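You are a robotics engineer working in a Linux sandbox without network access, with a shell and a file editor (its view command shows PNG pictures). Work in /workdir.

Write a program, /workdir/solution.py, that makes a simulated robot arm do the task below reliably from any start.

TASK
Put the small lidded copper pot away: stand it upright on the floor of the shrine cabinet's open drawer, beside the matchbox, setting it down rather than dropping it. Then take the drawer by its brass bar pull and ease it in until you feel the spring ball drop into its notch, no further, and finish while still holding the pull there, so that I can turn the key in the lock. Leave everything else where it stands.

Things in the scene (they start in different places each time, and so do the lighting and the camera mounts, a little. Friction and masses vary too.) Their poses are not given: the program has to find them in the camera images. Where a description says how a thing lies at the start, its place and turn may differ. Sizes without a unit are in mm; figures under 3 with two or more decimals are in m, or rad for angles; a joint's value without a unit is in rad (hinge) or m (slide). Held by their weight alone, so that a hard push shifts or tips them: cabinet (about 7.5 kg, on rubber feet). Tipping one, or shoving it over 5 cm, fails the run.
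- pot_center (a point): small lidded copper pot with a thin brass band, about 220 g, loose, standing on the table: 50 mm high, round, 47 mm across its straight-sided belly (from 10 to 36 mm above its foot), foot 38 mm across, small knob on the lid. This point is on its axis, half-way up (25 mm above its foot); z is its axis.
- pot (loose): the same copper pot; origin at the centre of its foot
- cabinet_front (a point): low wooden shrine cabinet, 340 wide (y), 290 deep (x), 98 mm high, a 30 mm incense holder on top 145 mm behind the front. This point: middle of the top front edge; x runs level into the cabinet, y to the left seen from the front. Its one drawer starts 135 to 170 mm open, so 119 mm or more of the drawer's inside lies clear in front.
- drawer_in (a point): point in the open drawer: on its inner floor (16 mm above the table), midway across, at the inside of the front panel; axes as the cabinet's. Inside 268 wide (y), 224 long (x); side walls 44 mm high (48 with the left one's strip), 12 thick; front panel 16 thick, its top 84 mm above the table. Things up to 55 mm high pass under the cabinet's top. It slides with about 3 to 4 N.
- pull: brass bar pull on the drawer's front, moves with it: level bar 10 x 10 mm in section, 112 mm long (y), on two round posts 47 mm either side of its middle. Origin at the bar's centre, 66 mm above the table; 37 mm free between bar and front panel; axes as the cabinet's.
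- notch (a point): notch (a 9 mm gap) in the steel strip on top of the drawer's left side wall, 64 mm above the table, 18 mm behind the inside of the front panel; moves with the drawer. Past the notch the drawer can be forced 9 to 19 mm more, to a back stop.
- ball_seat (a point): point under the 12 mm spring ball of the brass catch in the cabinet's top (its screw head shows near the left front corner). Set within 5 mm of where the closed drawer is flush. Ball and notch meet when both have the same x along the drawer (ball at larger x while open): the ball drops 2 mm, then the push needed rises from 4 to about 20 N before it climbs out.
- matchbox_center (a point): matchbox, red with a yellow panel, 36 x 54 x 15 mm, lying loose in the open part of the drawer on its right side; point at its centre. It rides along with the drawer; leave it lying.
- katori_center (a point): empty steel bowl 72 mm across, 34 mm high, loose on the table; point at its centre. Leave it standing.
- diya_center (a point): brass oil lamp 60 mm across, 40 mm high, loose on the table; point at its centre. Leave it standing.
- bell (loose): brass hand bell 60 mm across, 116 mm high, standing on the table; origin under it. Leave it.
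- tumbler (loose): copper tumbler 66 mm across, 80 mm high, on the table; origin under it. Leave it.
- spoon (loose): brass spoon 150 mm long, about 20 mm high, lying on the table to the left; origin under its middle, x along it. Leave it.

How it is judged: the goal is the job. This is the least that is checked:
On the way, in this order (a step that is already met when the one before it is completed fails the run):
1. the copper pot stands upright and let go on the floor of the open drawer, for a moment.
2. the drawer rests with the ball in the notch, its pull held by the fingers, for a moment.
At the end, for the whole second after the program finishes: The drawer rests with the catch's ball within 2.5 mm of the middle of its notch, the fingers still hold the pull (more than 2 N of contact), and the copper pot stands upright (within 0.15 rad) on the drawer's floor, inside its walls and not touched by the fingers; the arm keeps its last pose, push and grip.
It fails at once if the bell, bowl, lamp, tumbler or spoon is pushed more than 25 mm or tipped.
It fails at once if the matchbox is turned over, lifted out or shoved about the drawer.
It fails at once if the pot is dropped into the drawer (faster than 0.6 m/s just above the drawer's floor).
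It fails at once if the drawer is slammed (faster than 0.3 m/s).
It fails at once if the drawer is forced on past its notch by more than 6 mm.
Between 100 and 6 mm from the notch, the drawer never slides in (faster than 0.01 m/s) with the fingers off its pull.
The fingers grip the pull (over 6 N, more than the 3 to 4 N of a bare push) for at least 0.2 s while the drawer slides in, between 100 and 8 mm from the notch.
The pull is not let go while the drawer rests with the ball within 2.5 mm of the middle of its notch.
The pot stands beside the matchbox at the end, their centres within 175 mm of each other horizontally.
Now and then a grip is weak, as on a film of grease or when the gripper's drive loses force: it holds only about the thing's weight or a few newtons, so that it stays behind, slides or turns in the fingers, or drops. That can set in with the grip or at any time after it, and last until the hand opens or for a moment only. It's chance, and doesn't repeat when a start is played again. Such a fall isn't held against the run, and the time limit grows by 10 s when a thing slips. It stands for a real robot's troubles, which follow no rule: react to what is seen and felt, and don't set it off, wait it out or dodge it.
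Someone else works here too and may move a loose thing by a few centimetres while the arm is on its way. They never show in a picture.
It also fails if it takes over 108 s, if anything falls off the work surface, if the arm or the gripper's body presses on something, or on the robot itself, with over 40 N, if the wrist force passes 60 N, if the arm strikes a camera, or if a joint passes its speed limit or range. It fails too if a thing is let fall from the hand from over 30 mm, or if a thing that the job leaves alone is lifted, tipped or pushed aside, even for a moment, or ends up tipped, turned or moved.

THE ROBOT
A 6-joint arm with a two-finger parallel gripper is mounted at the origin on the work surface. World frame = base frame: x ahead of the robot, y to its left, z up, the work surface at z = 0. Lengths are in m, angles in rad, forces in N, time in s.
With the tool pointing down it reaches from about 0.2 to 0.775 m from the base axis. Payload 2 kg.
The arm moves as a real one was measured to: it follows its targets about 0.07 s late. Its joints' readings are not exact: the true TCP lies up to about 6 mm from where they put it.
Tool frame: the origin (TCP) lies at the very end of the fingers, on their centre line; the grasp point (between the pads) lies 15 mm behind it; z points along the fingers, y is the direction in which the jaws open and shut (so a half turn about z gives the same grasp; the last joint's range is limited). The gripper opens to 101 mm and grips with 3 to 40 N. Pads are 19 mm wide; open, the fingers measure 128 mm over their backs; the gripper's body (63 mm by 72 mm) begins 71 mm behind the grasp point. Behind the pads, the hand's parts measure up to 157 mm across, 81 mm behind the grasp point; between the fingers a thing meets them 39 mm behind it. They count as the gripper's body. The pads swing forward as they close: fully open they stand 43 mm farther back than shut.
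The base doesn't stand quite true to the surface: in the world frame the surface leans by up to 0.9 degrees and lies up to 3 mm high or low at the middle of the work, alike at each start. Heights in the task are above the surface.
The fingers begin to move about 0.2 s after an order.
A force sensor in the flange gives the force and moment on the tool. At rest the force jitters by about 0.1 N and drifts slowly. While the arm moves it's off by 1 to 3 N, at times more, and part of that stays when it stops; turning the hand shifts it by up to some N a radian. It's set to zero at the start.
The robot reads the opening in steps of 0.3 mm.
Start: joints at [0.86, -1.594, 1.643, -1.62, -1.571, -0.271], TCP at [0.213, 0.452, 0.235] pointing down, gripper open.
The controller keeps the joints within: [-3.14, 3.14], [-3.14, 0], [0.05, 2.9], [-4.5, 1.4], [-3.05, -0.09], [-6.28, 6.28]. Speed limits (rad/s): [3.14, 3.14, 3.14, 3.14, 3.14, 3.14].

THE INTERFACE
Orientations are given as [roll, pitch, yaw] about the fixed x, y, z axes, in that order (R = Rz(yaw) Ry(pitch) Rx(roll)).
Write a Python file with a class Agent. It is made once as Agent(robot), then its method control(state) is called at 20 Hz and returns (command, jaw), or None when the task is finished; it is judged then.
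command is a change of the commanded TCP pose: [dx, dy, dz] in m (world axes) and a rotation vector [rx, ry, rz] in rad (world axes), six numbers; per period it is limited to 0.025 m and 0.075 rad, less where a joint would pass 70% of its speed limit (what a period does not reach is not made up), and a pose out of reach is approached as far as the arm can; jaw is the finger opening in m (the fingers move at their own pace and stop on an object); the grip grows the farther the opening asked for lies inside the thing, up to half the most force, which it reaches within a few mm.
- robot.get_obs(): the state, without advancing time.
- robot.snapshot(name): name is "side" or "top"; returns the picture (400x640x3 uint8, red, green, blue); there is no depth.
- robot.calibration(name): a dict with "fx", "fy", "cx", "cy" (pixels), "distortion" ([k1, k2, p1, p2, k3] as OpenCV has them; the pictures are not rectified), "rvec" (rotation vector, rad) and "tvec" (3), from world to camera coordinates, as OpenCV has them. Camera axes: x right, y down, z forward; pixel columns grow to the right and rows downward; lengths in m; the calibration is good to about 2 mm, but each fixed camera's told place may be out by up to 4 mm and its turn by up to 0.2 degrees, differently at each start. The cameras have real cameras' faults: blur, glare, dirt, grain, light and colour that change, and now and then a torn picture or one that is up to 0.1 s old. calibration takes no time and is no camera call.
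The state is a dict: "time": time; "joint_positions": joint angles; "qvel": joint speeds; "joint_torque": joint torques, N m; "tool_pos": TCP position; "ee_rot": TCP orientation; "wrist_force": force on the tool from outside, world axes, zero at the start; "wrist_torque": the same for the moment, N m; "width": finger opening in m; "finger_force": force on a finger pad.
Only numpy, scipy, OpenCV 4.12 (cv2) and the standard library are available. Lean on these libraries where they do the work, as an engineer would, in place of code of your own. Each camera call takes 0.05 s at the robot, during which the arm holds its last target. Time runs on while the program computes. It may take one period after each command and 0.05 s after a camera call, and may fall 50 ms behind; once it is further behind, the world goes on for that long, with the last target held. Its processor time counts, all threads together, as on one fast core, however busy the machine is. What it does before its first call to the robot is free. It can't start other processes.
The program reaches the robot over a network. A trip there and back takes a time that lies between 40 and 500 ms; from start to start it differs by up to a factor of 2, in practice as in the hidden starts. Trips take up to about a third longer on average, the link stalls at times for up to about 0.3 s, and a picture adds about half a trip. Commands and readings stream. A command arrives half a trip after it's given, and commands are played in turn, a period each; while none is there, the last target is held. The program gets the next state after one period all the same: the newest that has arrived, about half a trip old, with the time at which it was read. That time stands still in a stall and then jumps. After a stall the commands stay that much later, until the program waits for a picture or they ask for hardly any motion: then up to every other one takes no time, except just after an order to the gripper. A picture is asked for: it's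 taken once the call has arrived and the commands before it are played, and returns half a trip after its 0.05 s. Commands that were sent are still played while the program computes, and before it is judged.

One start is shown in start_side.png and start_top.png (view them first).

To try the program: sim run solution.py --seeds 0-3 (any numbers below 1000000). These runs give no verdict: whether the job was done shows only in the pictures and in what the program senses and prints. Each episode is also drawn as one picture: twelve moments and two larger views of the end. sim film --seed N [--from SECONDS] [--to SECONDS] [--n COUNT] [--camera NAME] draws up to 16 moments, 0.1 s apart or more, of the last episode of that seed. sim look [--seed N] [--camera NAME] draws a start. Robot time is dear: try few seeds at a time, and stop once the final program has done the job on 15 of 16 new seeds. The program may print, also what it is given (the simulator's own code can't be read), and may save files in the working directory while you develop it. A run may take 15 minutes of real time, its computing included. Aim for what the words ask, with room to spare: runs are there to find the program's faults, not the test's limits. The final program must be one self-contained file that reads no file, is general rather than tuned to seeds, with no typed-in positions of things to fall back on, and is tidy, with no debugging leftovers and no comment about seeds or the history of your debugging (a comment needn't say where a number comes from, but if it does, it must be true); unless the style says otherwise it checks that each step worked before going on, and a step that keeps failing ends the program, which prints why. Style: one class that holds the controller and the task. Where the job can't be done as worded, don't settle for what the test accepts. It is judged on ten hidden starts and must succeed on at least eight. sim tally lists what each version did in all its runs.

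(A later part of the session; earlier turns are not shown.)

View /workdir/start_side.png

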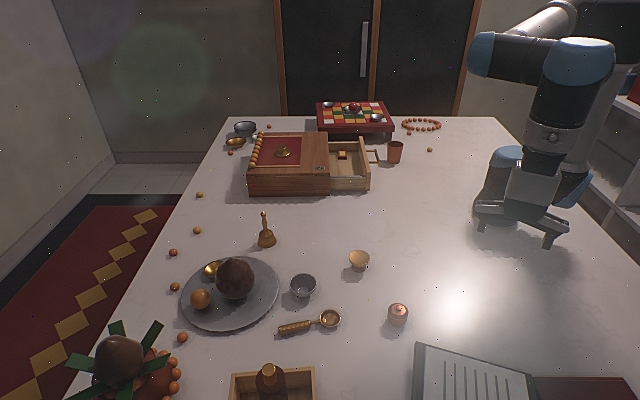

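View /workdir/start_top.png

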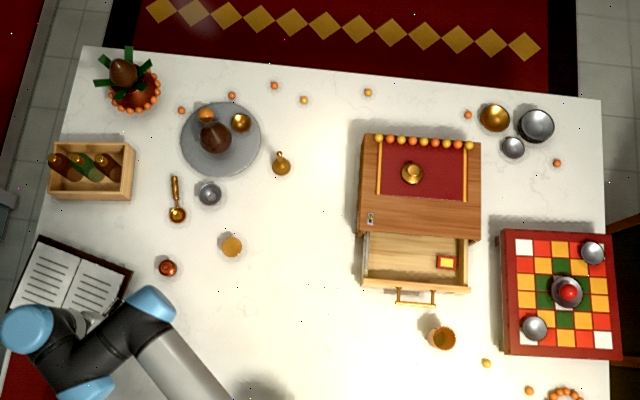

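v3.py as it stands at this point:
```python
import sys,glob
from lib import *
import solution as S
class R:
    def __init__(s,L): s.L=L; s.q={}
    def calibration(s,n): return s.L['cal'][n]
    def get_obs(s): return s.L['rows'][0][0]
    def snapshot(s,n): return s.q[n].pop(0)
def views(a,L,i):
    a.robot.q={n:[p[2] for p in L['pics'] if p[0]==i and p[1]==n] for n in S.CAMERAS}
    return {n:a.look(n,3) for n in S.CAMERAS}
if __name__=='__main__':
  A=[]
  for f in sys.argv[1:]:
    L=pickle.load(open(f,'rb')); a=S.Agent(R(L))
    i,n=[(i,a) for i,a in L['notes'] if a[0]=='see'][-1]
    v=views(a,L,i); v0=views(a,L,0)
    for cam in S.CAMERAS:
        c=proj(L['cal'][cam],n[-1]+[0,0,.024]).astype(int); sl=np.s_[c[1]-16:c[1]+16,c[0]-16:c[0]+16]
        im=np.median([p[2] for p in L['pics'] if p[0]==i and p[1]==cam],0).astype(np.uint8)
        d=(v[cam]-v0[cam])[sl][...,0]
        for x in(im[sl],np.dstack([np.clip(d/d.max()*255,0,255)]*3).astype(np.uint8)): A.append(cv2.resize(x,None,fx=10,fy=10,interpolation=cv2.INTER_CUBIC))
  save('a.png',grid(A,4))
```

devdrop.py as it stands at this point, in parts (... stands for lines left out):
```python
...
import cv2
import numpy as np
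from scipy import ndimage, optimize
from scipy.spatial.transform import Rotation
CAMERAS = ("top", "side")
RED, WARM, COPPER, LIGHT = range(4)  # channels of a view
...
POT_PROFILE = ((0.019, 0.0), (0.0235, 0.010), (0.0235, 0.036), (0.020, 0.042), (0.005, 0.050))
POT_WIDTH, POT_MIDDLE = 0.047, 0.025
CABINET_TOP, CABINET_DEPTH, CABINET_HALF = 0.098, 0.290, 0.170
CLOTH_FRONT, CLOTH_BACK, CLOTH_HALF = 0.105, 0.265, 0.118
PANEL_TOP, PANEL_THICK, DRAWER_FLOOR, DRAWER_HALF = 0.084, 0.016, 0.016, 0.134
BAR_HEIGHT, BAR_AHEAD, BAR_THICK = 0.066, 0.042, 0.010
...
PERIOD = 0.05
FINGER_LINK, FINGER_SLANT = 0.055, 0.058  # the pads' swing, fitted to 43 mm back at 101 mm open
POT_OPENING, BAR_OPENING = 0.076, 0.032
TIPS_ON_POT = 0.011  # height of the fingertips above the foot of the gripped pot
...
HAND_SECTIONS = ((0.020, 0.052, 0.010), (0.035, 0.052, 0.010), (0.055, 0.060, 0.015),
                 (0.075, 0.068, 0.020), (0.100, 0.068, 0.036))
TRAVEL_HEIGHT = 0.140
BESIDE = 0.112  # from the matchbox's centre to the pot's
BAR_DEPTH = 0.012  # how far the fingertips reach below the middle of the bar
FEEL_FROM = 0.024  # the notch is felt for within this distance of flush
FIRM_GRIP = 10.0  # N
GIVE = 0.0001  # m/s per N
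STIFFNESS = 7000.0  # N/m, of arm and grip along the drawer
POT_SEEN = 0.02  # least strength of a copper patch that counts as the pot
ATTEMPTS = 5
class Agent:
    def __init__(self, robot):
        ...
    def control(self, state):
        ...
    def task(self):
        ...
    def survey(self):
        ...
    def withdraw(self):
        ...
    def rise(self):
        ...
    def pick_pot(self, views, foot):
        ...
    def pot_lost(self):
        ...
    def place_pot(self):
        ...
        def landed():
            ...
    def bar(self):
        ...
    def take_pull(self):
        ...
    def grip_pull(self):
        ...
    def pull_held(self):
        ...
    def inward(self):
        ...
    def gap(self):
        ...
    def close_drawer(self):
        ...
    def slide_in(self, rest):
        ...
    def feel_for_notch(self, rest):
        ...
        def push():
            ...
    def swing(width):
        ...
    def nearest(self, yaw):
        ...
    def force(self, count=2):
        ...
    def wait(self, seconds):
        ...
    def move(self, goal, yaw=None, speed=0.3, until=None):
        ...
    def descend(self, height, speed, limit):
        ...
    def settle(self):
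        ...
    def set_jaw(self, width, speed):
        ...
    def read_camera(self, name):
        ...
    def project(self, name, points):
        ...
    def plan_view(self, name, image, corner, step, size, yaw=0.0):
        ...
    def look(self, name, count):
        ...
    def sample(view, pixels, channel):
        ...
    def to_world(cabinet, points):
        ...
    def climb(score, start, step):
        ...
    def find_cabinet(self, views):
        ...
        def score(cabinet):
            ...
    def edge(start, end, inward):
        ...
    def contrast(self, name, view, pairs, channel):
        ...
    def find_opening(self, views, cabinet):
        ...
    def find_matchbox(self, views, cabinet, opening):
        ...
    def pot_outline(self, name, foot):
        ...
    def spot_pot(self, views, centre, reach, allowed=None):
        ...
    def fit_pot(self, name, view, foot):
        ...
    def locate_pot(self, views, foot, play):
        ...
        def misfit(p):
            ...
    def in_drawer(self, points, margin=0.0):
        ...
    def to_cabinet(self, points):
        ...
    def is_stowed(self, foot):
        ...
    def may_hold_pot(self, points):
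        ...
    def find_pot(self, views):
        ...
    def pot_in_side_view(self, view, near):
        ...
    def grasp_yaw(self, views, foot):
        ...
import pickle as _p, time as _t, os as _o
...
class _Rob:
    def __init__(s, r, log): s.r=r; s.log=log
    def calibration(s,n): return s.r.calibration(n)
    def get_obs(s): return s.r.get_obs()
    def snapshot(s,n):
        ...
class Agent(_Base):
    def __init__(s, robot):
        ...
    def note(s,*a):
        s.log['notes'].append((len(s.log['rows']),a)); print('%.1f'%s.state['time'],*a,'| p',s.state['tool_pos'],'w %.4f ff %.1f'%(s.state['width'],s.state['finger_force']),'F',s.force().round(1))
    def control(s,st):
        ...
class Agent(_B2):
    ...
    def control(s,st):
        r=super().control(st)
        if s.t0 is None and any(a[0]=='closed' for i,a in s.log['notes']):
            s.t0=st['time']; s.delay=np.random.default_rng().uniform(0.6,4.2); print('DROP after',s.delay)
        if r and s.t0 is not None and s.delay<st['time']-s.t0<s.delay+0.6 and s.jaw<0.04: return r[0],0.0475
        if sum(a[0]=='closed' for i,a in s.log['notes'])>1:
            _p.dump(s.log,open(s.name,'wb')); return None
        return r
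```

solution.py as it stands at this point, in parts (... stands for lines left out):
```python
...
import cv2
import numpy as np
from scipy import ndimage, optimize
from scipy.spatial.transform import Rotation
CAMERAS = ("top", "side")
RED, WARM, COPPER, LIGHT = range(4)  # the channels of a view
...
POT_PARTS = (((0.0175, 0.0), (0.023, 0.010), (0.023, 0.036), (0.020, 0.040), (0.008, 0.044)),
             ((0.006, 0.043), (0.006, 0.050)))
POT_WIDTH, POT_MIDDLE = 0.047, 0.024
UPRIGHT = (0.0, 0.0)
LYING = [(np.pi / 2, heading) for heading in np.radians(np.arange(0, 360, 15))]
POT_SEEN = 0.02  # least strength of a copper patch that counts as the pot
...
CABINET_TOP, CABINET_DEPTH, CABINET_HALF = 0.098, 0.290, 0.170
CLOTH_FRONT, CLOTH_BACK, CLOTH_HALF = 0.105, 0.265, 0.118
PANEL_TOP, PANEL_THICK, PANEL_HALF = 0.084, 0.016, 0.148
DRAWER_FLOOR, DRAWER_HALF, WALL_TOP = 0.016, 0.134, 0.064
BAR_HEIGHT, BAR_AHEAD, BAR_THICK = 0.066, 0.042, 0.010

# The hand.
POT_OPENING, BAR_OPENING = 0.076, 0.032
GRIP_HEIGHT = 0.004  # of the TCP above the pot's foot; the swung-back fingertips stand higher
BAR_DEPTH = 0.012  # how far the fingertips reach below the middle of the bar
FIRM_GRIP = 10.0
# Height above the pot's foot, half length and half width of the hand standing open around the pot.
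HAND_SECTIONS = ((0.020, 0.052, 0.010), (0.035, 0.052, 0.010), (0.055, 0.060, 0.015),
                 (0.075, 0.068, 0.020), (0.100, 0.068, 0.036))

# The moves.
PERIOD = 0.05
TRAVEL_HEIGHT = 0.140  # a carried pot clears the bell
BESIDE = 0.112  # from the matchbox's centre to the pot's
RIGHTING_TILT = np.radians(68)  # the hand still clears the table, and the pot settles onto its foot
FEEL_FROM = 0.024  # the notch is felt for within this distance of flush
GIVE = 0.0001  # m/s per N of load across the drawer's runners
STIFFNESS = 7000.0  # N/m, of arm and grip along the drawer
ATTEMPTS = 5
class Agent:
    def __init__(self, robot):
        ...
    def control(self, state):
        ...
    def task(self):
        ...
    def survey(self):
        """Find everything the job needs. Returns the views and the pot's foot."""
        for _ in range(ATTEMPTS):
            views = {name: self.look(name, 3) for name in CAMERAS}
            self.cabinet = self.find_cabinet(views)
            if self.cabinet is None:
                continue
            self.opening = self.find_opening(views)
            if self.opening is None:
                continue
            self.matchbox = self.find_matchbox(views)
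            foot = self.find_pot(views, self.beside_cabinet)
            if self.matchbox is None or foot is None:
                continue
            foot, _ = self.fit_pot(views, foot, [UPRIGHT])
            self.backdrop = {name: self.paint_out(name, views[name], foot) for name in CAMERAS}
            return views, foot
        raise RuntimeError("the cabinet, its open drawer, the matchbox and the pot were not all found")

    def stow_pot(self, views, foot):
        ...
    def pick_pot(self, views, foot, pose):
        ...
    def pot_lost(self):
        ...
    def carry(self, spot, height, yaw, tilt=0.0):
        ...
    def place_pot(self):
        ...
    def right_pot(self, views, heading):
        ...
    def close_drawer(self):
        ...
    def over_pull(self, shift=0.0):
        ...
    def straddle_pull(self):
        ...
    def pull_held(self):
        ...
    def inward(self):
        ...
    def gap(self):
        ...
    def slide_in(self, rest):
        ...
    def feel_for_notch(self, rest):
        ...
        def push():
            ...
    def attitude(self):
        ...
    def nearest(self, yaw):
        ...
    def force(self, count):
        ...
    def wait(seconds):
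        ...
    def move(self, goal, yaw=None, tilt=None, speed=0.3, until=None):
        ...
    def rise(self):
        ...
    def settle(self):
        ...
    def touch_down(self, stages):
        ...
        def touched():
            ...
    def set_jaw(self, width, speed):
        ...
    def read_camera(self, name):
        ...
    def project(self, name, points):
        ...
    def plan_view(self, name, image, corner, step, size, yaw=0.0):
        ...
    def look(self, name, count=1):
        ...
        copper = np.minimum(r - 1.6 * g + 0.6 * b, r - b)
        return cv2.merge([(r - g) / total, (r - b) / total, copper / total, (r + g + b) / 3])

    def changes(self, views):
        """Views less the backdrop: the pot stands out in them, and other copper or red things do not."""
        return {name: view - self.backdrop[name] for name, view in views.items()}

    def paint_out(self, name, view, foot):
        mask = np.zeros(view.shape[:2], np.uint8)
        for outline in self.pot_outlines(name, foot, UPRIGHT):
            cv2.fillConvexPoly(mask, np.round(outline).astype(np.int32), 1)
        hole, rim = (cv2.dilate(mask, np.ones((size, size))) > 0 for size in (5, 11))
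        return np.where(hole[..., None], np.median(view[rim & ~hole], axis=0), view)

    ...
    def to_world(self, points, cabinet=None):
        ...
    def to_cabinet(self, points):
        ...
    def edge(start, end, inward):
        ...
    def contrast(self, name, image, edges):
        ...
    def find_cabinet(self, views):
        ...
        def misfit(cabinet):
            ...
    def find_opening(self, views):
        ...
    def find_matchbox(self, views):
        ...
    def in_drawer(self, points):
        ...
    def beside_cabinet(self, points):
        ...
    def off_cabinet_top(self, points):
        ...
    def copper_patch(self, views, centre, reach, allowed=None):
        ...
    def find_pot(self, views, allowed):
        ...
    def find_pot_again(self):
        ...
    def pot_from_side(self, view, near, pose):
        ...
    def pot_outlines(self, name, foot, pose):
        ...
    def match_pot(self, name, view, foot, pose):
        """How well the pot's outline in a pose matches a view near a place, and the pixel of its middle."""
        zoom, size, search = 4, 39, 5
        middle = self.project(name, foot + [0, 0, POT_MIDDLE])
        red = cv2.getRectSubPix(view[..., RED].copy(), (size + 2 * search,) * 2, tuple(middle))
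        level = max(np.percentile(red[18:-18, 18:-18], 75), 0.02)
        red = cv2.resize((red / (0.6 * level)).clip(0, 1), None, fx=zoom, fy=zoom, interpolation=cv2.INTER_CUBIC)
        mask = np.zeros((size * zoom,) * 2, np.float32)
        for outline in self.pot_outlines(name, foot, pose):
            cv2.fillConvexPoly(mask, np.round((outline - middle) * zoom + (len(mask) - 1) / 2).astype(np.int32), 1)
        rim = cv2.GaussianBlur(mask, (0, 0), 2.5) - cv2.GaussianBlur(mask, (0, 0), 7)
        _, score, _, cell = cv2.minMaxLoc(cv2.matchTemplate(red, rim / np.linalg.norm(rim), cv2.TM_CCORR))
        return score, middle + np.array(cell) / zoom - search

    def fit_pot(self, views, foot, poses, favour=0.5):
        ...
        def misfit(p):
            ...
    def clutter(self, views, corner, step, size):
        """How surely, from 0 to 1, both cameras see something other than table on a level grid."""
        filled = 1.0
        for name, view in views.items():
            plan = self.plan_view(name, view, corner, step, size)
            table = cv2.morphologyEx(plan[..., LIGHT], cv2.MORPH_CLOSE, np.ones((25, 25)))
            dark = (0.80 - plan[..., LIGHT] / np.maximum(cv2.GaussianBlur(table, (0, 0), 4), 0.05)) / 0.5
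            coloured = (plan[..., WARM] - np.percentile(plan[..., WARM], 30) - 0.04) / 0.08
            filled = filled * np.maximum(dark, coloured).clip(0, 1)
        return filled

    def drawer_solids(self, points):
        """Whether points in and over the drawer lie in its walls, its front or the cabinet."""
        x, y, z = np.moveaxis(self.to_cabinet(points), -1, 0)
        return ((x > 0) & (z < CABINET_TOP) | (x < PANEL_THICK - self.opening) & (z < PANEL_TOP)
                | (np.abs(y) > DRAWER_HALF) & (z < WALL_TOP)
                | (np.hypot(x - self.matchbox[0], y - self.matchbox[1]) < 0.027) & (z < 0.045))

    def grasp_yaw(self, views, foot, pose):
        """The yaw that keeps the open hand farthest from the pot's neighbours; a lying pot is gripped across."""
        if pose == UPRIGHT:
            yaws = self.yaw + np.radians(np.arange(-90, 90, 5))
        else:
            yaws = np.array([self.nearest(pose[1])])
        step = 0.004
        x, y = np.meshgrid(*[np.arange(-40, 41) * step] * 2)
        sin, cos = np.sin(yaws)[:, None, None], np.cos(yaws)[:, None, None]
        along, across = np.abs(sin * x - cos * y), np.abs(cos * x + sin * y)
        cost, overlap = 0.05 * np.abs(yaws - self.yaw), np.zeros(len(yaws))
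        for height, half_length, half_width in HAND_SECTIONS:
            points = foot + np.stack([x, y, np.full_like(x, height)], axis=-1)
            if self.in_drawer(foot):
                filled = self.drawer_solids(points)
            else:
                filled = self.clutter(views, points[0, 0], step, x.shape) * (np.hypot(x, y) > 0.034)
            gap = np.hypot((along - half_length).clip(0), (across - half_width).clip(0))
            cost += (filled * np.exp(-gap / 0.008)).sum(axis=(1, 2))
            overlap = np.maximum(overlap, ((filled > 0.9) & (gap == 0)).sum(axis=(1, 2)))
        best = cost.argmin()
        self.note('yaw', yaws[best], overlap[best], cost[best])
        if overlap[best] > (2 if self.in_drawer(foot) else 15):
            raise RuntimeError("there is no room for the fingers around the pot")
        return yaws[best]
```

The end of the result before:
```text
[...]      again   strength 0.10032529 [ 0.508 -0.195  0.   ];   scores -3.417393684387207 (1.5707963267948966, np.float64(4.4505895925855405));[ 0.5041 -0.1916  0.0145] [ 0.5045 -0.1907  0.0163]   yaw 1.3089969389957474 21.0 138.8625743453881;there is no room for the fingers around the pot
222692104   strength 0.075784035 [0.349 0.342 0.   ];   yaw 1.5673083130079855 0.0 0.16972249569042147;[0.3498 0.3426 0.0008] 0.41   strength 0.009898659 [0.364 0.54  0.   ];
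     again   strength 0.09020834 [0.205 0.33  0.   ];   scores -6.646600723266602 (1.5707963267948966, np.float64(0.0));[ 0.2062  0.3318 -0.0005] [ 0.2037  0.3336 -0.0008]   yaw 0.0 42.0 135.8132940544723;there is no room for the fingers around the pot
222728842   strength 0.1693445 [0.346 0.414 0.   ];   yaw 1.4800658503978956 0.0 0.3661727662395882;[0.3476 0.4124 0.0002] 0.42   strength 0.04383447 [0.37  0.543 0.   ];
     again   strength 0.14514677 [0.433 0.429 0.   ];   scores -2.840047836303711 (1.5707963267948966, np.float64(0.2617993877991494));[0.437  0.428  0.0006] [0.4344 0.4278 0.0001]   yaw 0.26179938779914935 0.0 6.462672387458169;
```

```bash
cd /workdir; python3 - <<'E'
s=open('solution.py').read()
s=s.replace("def paint_out(self, name, view, foot):","def paint_out(self, name, view, foot, pose):").replace("for outline in self.pot_outlines(name, foot, UPRIGHT):","for outline in self.pot_outlines(name, foot, pose):").replace("self.paint_out(name, views[name], foot) for","self.paint_out(name, views[name], foot, UPRIGHT) for")
s=s.replace("        step = 0.004\n        x, y = np.meshgrid(*[np.arange(-40","        views = {name: self.paint_out(name, view, foot, pose) for name, view in views.items()}\n        step = 0.004\n        x, y = np.meshgrid(*[np.arange(-40")
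s=s.replace(" * (np.hypot(x, y) > 0.034)","")
open('solution.py','w').write(s)
E
cat > t5.py <<'E'
from v3 import *
S.Agent.note=lambda s,*a: a[0]=='yaw' and print(*a)
A=[]
Ls=[pickle.load(open('data/r_%s.pkl'%f,'rb')) for f in sys.argv[1:]]
items=[(L,{n:[p[2] for p in L['pics'] if p[0]==0 and p[1]==n] for n in S.CAMERAS}) for L in Ls]
if len(Ls)<5: D=load(); items+=[({'cal':d['cal'],'rows':[(d['st'],)]},{n:list(d[n]) for n in S.CAMERAS}) for d in(D[4],D[8],D[9],D[10])]
for L,P in items:
    raw={n:P[n][0] for n in P}
    a=S.Agent(R(L)); a.robot.q=P; v,p=a.survey(); y=a.grasp_yaw(v,p,S.UPRIGHT)
    for n in raw:
        im=a.plan_view(n,raw[n],p+[-.16,-.16,.025],.00125,(256,256))
        j=np.array([np.sin(y),-np.cos(y)])*.8
        for sg in(1,-1): cv2.line(im,tuple((128+sg*j*38).astype(int)),tuple((128+sg*j*52).astype(int)),(0,255,0),4)
        A.append(im)
    for h in(.02,.035,.055,.075): A.append(np.dstack([cv2.resize(a.clutter(a.backdrop,p+[-.16,-.16,h],.004,(81,81)),(256,256))*255]*3).astype(np.uint8))
save('a.png',grid(A,6))
E
python3 t5.py 222643066 222644083
```

View /workdir/pics/a.png

```text
yaw 1.1310120000569586 0.0 0.13808142466923362
yaw 2.178209551191617 0.0 10.287086185469489
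yaw 2.614529864336866 0.0 2.3115563673945845
yaw 1.6545867755932853 0.0 0.25986413142999365
yaw -0.17798493885617273 0.0 0.2847551815085307
yaw 1.829131701015676 0.0 0.1872427433701268
```

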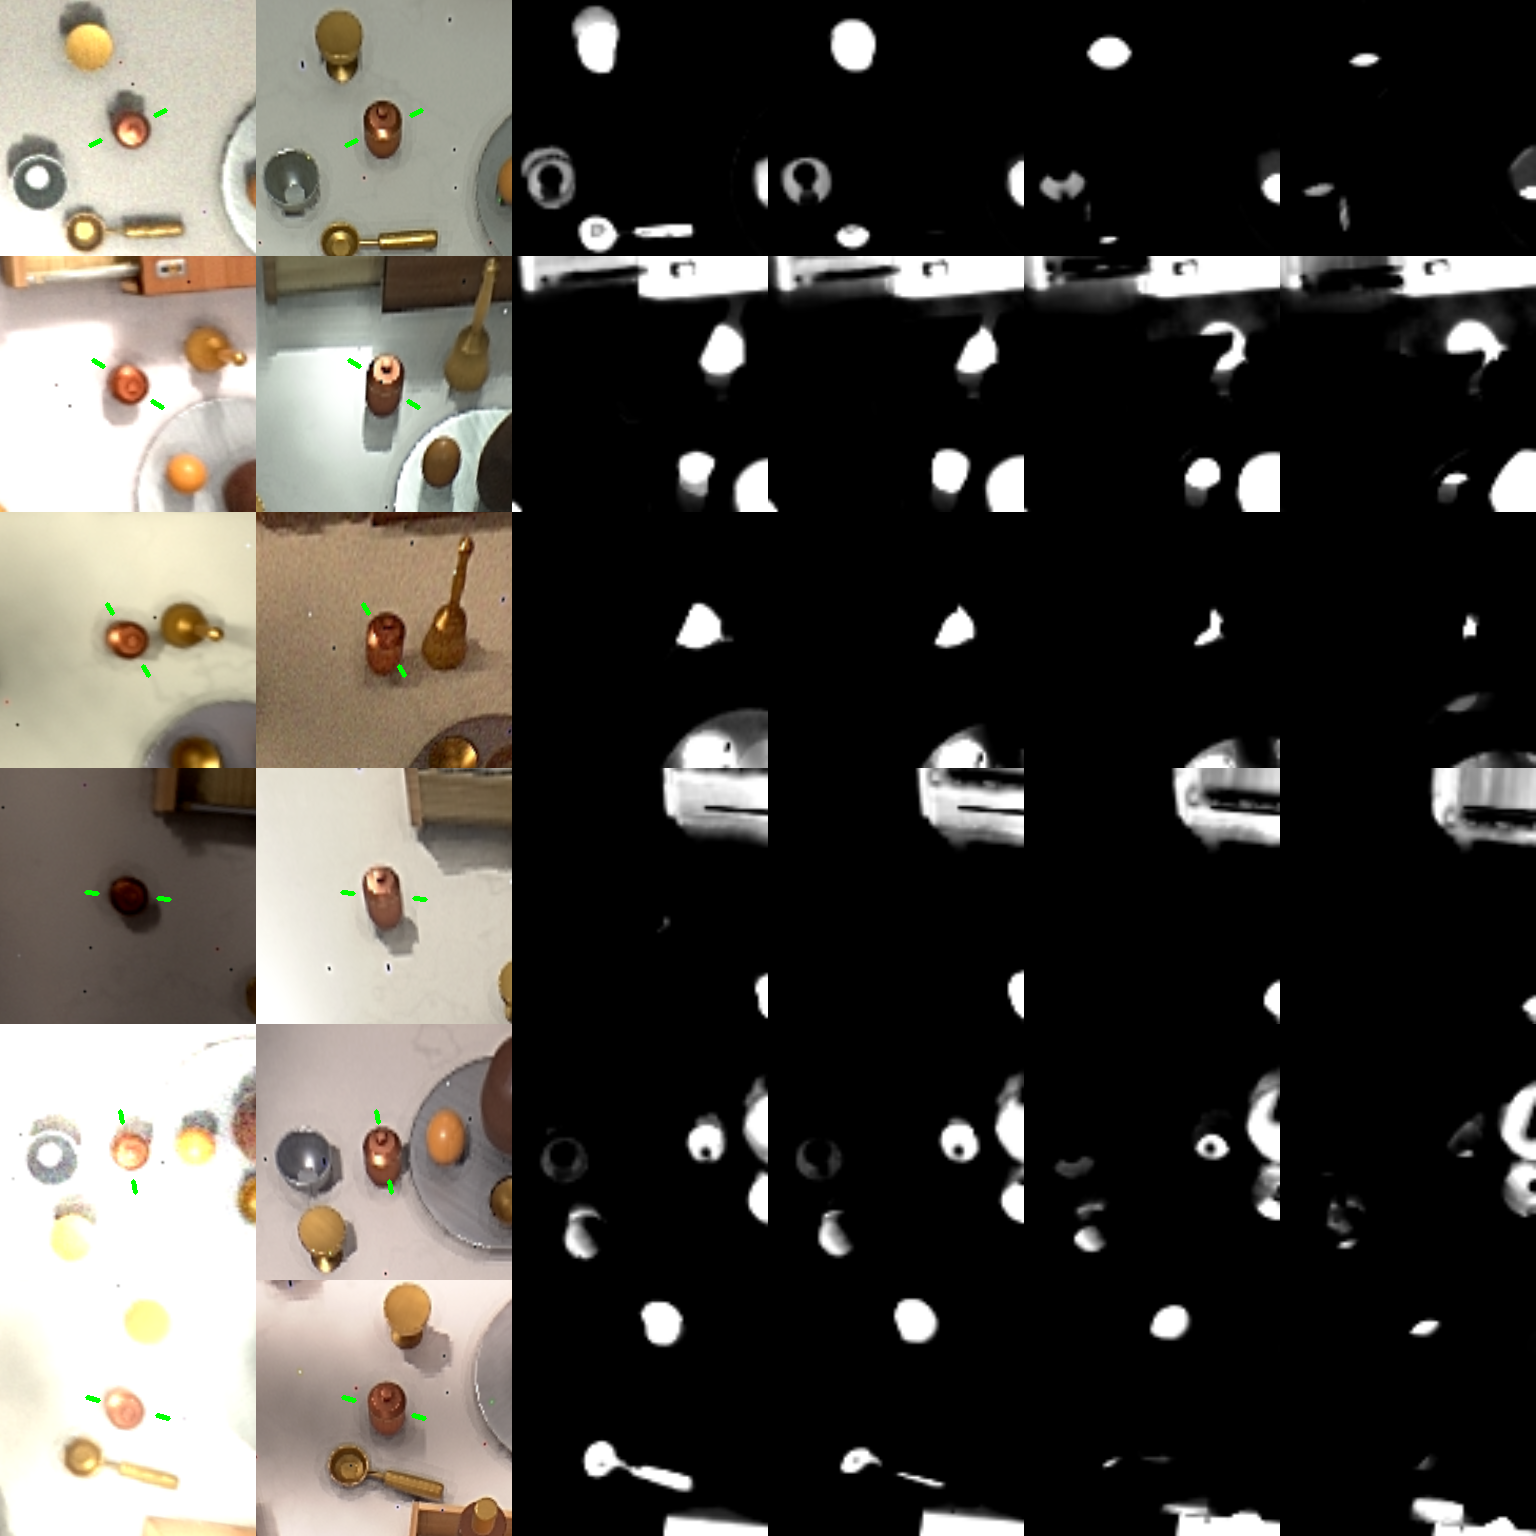

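```bash
cd /workdir; python3 - <<'E'
s=open('solution.py').read()
s=s.replace("""            filled = filled * np.maximum(dark, coloured).clip(0, 1)
        return filled""","""            filled = filled * np.maximum(dark, coloured).clip(0.1, 1)  # glare can hide a thing from one
        return filled - 0.1 ** len(views)""")
s=s.replace("""HAND_SECTIONS = ((0.020, 0.052, 0.010), (0.035, 0.052, 0.010), (0.055, 0.060, 0.015),
                 (0.075, 0.068, 0.020), (0.100, 0.068, 0.036))""","""HAND_SECTIONS = ((0.008, 0.038, 0.010), (0.020, 0.052, 0.010), (0.035, 0.052, 0.010),
                 (0.055, 0.060, 0.015), (0.075, 0.068, 0.020), (0.100, 0.068, 0.036))""")
s=s.replace("& (z < 0.045))","& (z < 0.030))")
open('solution.py','w').write(s)
w=open('wrap.txt').read()
w=w.replace("        s.log['notes'].append(","        if a[0]=='see' and s.log['rows']: _p.dump(s.log,open(s.name,'wb'))\n        s.log['notes'].append(").replace(",'| p',s.state['tool_pos'],'w %.4f ff %.1f'%(s.state['width'],s.state['finger_force']),'F',s.force().round(1))",",'| z %.4f w %.4f ff %.1f'%(s.state['tool_pos'][2],s.state['width'],s.state['finger_force']))")
open('wrap.txt','w').write(w)
d=open('drop.txt').read()
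d=d.replace("uniform(0.6,4.2)","uniform(0.5,1.0)").replace("""        if sum(a[0]=='closed' for i,a in s.log['notes'])>1:
            _p.dump(s.log,open(s.name,'wb')); return None
""","")
open('drop.txt','w').write(d)
E
cat solution.py wrap.txt drop.txt > devdrop.py; sim run devdrop.py --seeds 16-19
```

```text
seed 16: ran (78.23 s, 0.44 s of it while the program computed)
  peaks (forces smoothed over 0.04 s; joint_speed as a share of its limit): {'wrist_N': 13.45, 'joint_speed': 0.32}; upsets: ['pot was moved 20 mm at 3.6 s']
  printed:
    /workdir/data/r_223081515.pkl
    0.0 strength 0.11242869 [0.349 0.345 0.   ] | z 0.2350 w 0.1008 ff 0.0
    0.0 see [ 0.5873 -0.1641  0.0072 -0.0623] 0.15500000000000003 [-0.0518 -0.0834] (0.0, 0.0) [ 0.3506  0.343  -0.0011] | z 0.2350 w 0.1008 ff 0.0
    0.0 yaw 0.7819341495961536 0.0 2.75880929365948 | z 0.2350 w 0.1008 ff 0.0
    4.0 again [ 0.353   0.3435 -0.0011] [ 0.3727  0.3394 -0.0011] 0.0943592 0.087844506 | z 0.1610 w 0.0759 ff 0.0
    4.0 s: the pot has moved; looking again
    5.6 strength 0.1185096 [0.37  0.342 0.   ] | z 0.2113 w 0.0759 ff 0.0
    5.6 see [ 0.5873 -0.1641  0.0072 -0.0623] 0.15500000000000003 [-0.0518 -0.0834] (0.0, 0.0) [ 0.3705  0.3388 -0.0009] | z 0.2113 w 0.0759 ff 0.0
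    5.6 yaw 0.7819341495961536 0.0 5.748352408478116 | z 0.2113 w 0.0759 ff 0.0
    7.7 again [ 0.3729  0.3393 -0.0009] [ 0.3729  0.3393 -0.0009] 0.09270641 0.08845126 | z 0.1568 w 0.0759 ff 0.0
    9.3 low [ 0.3729  0.3393 -0.0009] 0.0945196 | z 0.0834 w 0.0759 ff 0.0
    16.7 closed | z 0.0043 w 0.0459 ff 18.2
    DROP after 0.5417979624030174
    18.6 s: the pot slipped from the fingers; looking again
    19.9 strength 0.118832394 [0.358 0.33  0.   ] | z 0.2140 w 0.0759 ff 0.0
    19.9 scores 3.8427276611328125 (0.0, 0.0) | z 0.2140 w 0.0759 ff 0.0
    19.9 see [ 0.5873 -0.1641  0.0072 -0.0623] 0.15500000000000003 [-0.0518 -0.0834] (0.0, 0.0) [ 0.3586  0.3284 -0.0009] | z 0.2140 w 0.0759 ff 0.0
    19.9 yaw 0.993805936139708 0.0 2.8175659345289183 | z 0.2140 w 0.0759 ff 0.0
    23.8 again [ 0.361   0.3289 -0.0009] [ 0.361   0.3289 -0.0009] 0.088875495 0.08788334 | z 0.1596 w 0.0759 ff 0.0
    25.3 low [ 0.361   0.3293 -0.0009] 0.088828534 | z 0.0683 w 0.0759 ff 0.0
    32.8 closed | z 0.0043 w 0.0456 ff 18.5
    42.9 touch True | z 0.0230 w 0.0456 ff 20.7
    47.5 scores 1.123382568359375 (0.0, 0.0) | z 0.1400 w 0.0319 ff 0.0
    47.5 placed [ 0.5197 -0.1312  0.016 ] [ 0.5264 -0.13    0.016 ] 0.09957577 (0.0, 0.0) | z 0.1400 w 0.0319 ff 0.0
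    56.7 grip | z 0.0542 w 0.0093 ff 17.4
    62.5 creep 0.023904667108769047 | z 0.0560 w 0.0093 ff 17.1
    71.1 drop -0.0015453328912300376 | z 0.0563 w 0.0089 ff 17.2
    74.6 stop -0.0050453328912299505 5.459430470871656 | z 0.0563 w 0.0089 ff 18.7
    76.6 end -0.004264960447139109 1.9317259422947919 | z 0.0563 w 0.0089 ff 18.4
    Done: the pot is in the drawer, the ball is in its notch and the pull is held.
seed 17: ran (106.82 s, 0.63 s of it while the program computed)
  peaks (forces smoothed over 0.04 s; joint_speed as a share of its limit): {'wrist_N': 18.91, 'joint_speed': 0.49}
  printed:
    /workdir/data/r_223081390.pkl
    0.0 strength 0.075784035 [0.349 0.342 0.   ] | z 0.2350 w 0.1008 ff 0.0
    0.0 see [ 0.5716 -0.2447  0.0008 -0.0499] 0.14500000000000002 [-0.0633 -0.0909] (0.0, 0.0) [0.3498 0.3426 0.0008] | z 0.2350 w 0.1008 ff 0.0
    0.0 yaw 2.3527064764054337 0.0 0.9258813401088528 | z 0.2350 w 0.1008 ff 0.0
    4.7 again [0.3525 0.341  0.0008] [0.3525 0.341  0.0008] 0.079875536 0.081822604 | z 0.1535 w 0.0759 ff 0.0
    6.3 low [0.3525 0.341  0.0008] 0.0660157 | z 0.0795 w 0.0759 ff 0.0
    13.7 closed | z 0.0043 w 0.0456 ff 18.5
    DROP after 0.6597654203050602
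    15.7 s: the pot slipped from the fingers; looking again
    17.1 strength 0.09931631 [0.505 0.351 0.   ] | z 0.2073 w 0.0759 ff 0.0
    17.1 scores -4.443519592285156 (1.5707963267948966, np.float64(3.4033920413889427)) | z 0.2073 w 0.0759 ff 0.0
    17.1 see [ 0.5716 -0.2447  0.0008 -0.0499] 0.14500000000000002 [-0.0633 -0.0909] (1.5707963267948966, np.float64(3.4033920413889427)) [0.5027 0.3508 0.0011] | z 0.2073 w 0.0759 ff 0.0
    17.1 yaw 3.4033920413889422 0.0 11.090945530056151 | z 0.2073 w 0.0759 ff 0.0
    21.9 again [0.505  0.3488 0.0011] [0.5056 0.3487 0.0011] 0.084750205 0.08573207 | z 0.1534 w 0.0759 ff 0.0
    23.5 low [0.5053 0.3494 0.0011] 0.095289856 | z 0.0672 w 0.0759 ff 0.0
    30.9 closed | z 0.0042 w 0.0456 ff 19.7
    43.8 touch True | z 0.0167 w 0.0456 ff 20.5
    46.4 s: the fallen pot has been stood up; looking again
    49.1 strength 0.10366586 [ 0.301 -0.003  0.   ] | z 0.2056 w 0.0759 ff 0.0
    49.1 scores 4.088813781738281 (0.0, 0.0) | z 0.2056 w 0.0759 ff 0.0
    49.1 see [ 0.5716 -0.2447  0.0008 -0.0499] 0.14500000000000002 [-0.0633 -0.0909] (0.0, 0.0) [ 0.3003 -0.0026  0.0001] | z 0.2056 w 0.0759 ff 0.0
    49.1 yaw 4.101523742186674 0.0 0.23129235572277443 | z 0.2056 w 0.0759 ff 0.0
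    54.5 again [ 0.3044 -0.0043  0.0001] [ 0.3041 -0.0057  0.0001] 0.08571045 0.0777237 | z 0.1506 w 0.0759 ff 0.0
    56.0 low [ 0.3041 -0.0057  0.0001] 0.07427924 | z 0.0696 w 0.0759 ff 0.0
    63.5 closed | z 0.0043 w 0.0459 ff 17.4
    72.9 touch True | z 0.0229 w 0.0459 ff 20.6
    77.6 scores 0.5559005737304688 (0.0, 0.0) | z 0.1400 w 0.0319 ff 0.0
    77.6 placed [ 0.5082 -0.2204  0.016 ] [ 0.509  -0.2243  0.016 ] 0.06169653 (0.0, 0.0) | z 0.1400 w 0.0319 ff 0.0
    86.7 grip | z 0.0542 w 0.0089 ff 17.2
    92.1 creep 0.0239548413706148 | z 0.0558 w 0.0089 ff 17.0
    99.6 drop 0.002054841370612369 | z 0.0561 w 0.0089 ff 17.1
    103.2 stop -0.0014951586293906471 6.362431456495449 | z 0.0561 w 0.0089 ff 18.6
    105.2 end -0.0005075685504189673 2.6453498892101686 | z 0.0561 w 0.0089 ff 18.2
    Done: the pot is in the drawer, the ball is in its notch and the pull is held.
seed 18: ran (107.02 s, 0.62 s of it while the program computed)
  peaks (forces smoothed over 0.04 s; joint_speed as a share of its limit): {'wrist_N': 15.63, 'joint_speed': 0.38}; upsets: ['pot was moved 35 mm at 4.3 s']
  printed:
    /workdir/data/r_223081618.pkl
    0.0 strength 0.11641831 [0.682 0.216 0.   ] | z 0.2350 w 0.1008 ff 0.0
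    0.0 see [ 0.6195 -0.1623  0.0014 -0.1231] 0.16400000000000003 [-0.062  -0.0783] (0.0, 0.0) [ 0.6797  0.2144 -0.0009] | z 0.2350 w 0.1008 ff 0.0
    0.0 yaw 2.1782095511789556 0.0 34.934513932787524 | z 0.2350 w 0.1008 ff 0.0
    4.5 again [ 0.6791  0.2164 -0.0009] [ 0.7097  0.2324 -0.0009] 0.1055033 0.09792189 | z 0.1517 w 0.0759 ff 0.0
    4.5 s: the pot has moved; looking again
    7.0 strength 0.115993954 [0.712 0.231 0.   ] | z 0.2287 w 0.0759 ff 0.0
    7.0 see [ 0.6195 -0.1623  0.0014 -0.1231] 0.16400000000000003 [-0.062  -0.0783] (0.0, 0.0) [ 0.7105  0.2315 -0.0005] | z 0.2287 w 0.0759 ff 0.0
    7.0 yaw 0.956479074782925 0.0 44.10043080077425 | z 0.2287 w 0.0759 ff 0.0
    10.1 again [ 0.7093  0.2325 -0.0005] [ 0.71    0.2325 -0.0005] 0.10262687 0.10166542 | z 0.1442 w 0.0759 ff 0.0
    11.6 low [ 0.7105  0.2345 -0.0005] 0.09293787 | z 0.0561 w 0.0759 ff 0.0
    18.7 closed | z 0.0043 w 0.0456 ff 20.6
    DROP after 0.736689017590916
    20.7 s: the pot slipped from the fingers; looking again
    22.7 strength 0.104969606 [0.517 0.342 0.   ] | z 0.2295 w 0.0759 ff 0.0
    22.7 scores -2.4905853271484375 (1.5707963267948966, np.float64(1.3089969389957472)) | z 0.2295 w 0.0759 ff 0.0
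    22.7 see [ 0.6195 -0.1623  0.0014 -0.1231] 0.16400000000000003 [-0.062  -0.0783] (1.5707963267948966, np.float64(1.3089969389957472)) [ 0.5161  0.3446 -0.0019] | z 0.2295 w 0.0759 ff 0.0
    22.7 yaw 1.308996938995747 0.0 5.058942722277982 | z 0.2295 w 0.0759 ff 0.0
    26.6 again [ 0.5146  0.3471 -0.0019] [ 0.5152  0.3462 -0.0019] 0.11836057 0.10746506 | z 0.1474 w 0.0759 ff 0.0
    28.1 low [ 0.5159  0.3462 -0.0019] 0.10662916 | z 0.0577 w 0.0759 ff 0.0
    35.4 closed | z 0.0042 w 0.0456 ff 18.9
    46.8 touch True | z 0.0233 w 0.0456 ff 20.6
    49.5 s: the fallen pot has been stood up; looking again
    52.1 strength 0.10641278 [0.304 0.081 0.   ] | z 0.2267 w 0.0759 ff 0.0
    52.1 scores 4.922771453857422 (0.0, 0.0) | z 0.2267 w 0.0759 ff 0.0
    52.1 see [ 0.6195 -0.1623  0.0014 -0.1231] 0.16400000000000003 [-0.062  -0.0783] (0.0, 0.0) [ 0.3029  0.0794 -0.0031] | z 0.2267 w 0.0759 ff 0.0
    52.1 yaw -2.0943951023931957 0.0 0.04457421911629458 | z 0.2267 w 0.0759 ff 0.0
    56.4 again [ 0.3045  0.0853 -0.0031] [ 0.3046  0.0859 -0.0031] 0.09284352 0.07639894 | z 0.1456 w 0.0759 ff 0.0
    57.8 low [ 0.3045  0.0853 -0.0031] 0.08394349 | z 0.0562 w 0.0759 ff 0.0
    65.0 closed | z 0.0043 w 0.0459 ff 18.7
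    74.2 touch True | z 0.0235 w 0.0459 ff 20.6
    79.0 scores 0.4286155700683594 (0.0, 0.0) | z 0.1400 w 0.0319 ff 0.0
    79.0 placed [ 0.5502 -0.1197  0.016 ] [ 0.5481 -0.1061  0.016 ] 0.07241676 (0.0, 0.0) | z 0.1400 w 0.0319 ff 0.0
    87.8 grip | z 0.0541 w 0.0089 ff 17.4
    93.7 creep 0.023904667108769005 | z 0.0560 w 0.0089 ff 17.2
    99.8 drop 0.006104667108770799 | z 0.0562 w 0.0089 ff 17.3
    103.5 stop 0.002454667108768606 5.186575337221305 | z 0.0562 w 0.0089 ff 18.8
    105.5 end 0.0032064692305297307 1.825076309323612 | z 0.0563 w 0.0089 ff 18.4
    Done: the pot is in the drawer, the ball is in its notch and the pull is held.
seed 19: ran (69.66 s, 0.52 s of it while the program computed)
  peaks (forces smoothed over 0.04 s; joint_speed as a share of its limit): {'wrist_N': 11.69, 'joint_speed': 0.39}
  printed:
    /workdir/data/r_223081239.pkl
    0.0 strength 0.1693445 [0.346 0.414 0.   ] | z 0.2350 w 0.1008 ff 0.0
    0.0 see [ 0.6609 -0.1441 -0.0001 -0.14  ] 0.14700000000000002 [-0.0531 -0.1007] (0.0, 0.0) [0.3476 0.4124 0.0002] | z 0.2350 w 0.1008 ff 0.0
    0.0 yaw 2.0036646259961945 0.0 3.361935608097406 | z 0.2350 w 0.1008 ff 0.0
    3.9 again [0.3492 0.4117 0.0002] [0.3498 0.4116 0.0002] 0.10773739 0.102715045 | z 0.1503 w 0.0759 ff 0.0
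    5.3 low [0.3493 0.4116 0.0002] 0.08258056 | z 0.0614 w 0.0759 ff 0.0
    12.6 closed | z 0.0043 w 0.0459 ff 18.7
    DROP after 0.5703951886431475
    14.4 s: the pot slipped from the fingers; looking again
    15.6 strength 0.17627689 [0.346 0.405 0.   ] | z 0.2073 w 0.0759 ff 0.0
    15.6 scores 3.7753257751464844 (0.0, 0.0) | z 0.2073 w 0.0759 ff 0.0
    15.6 see [ 0.6609 -0.1441 -0.0001 -0.14  ] 0.14700000000000002 [-0.0531 -0.1007] (0.0, 0.0) [0.3456 0.403  0.0004] | z 0.2073 w 0.0759 ff 0.0
    15.6 yaw 1.9642630056762325 0.0 2.471317282167683 | z 0.2073 w 0.0759 ff 0.0
    19.4 again [0.3472 0.4023 0.0004] [0.3472 0.4023 0.0004] 0.10343533 0.10186989 | z 0.1555 w 0.0759 ff 0.0
    20.8 low [0.3473 0.4022 0.0004] 0.08849837 | z 0.0614 w 0.0759 ff 0.0
    28.2 closed | z 0.0043 w 0.0459 ff 18.7
    38.1 touch True | z 0.0243 w 0.0459 ff 20.5
    42.7 scores 1.0199699401855469 (0.0, 0.0) | z 0.1400 w 0.0319 ff 0.0
    42.7 placed [ 0.5976 -0.1238  0.016 ] [ 0.6072 -0.1258  0.016 ] 0.07533563 (0.0, 0.0) | z 0.1400 w 0.0319 ff 0.0
    51.6 grip | z 0.0542 w 0.0093 ff 17.5
    57.2 creep 0.023856447688293946 | z 0.0558 w 0.0093 ff 17.2
    62.6 drop 0.008006447688299105 | z 0.0560 w 0.0093 ff 17.2
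    66.1 stop 0.004556447688302809 6.083684219344091 | z 0.0560 w 0.0089 ff 18.7
    68.1 end 0.005430113963579876 1.8285844374829496 | z 0.0561 w 0.0089 ff 18.3
    Done: the pot is in the drawer, the ball is in its notch and the pull is held.
seed 16 drawn, picture: /workdir/pics/film_34_16.png
seed 17 drawn, picture: /workdir/pics/film_34_17.png
seed 18 drawn, picture: /workdir/pics/film_34_18.png
seed 19 drawn, picture: /workdir/pics/film_34_19.png
4 run
```

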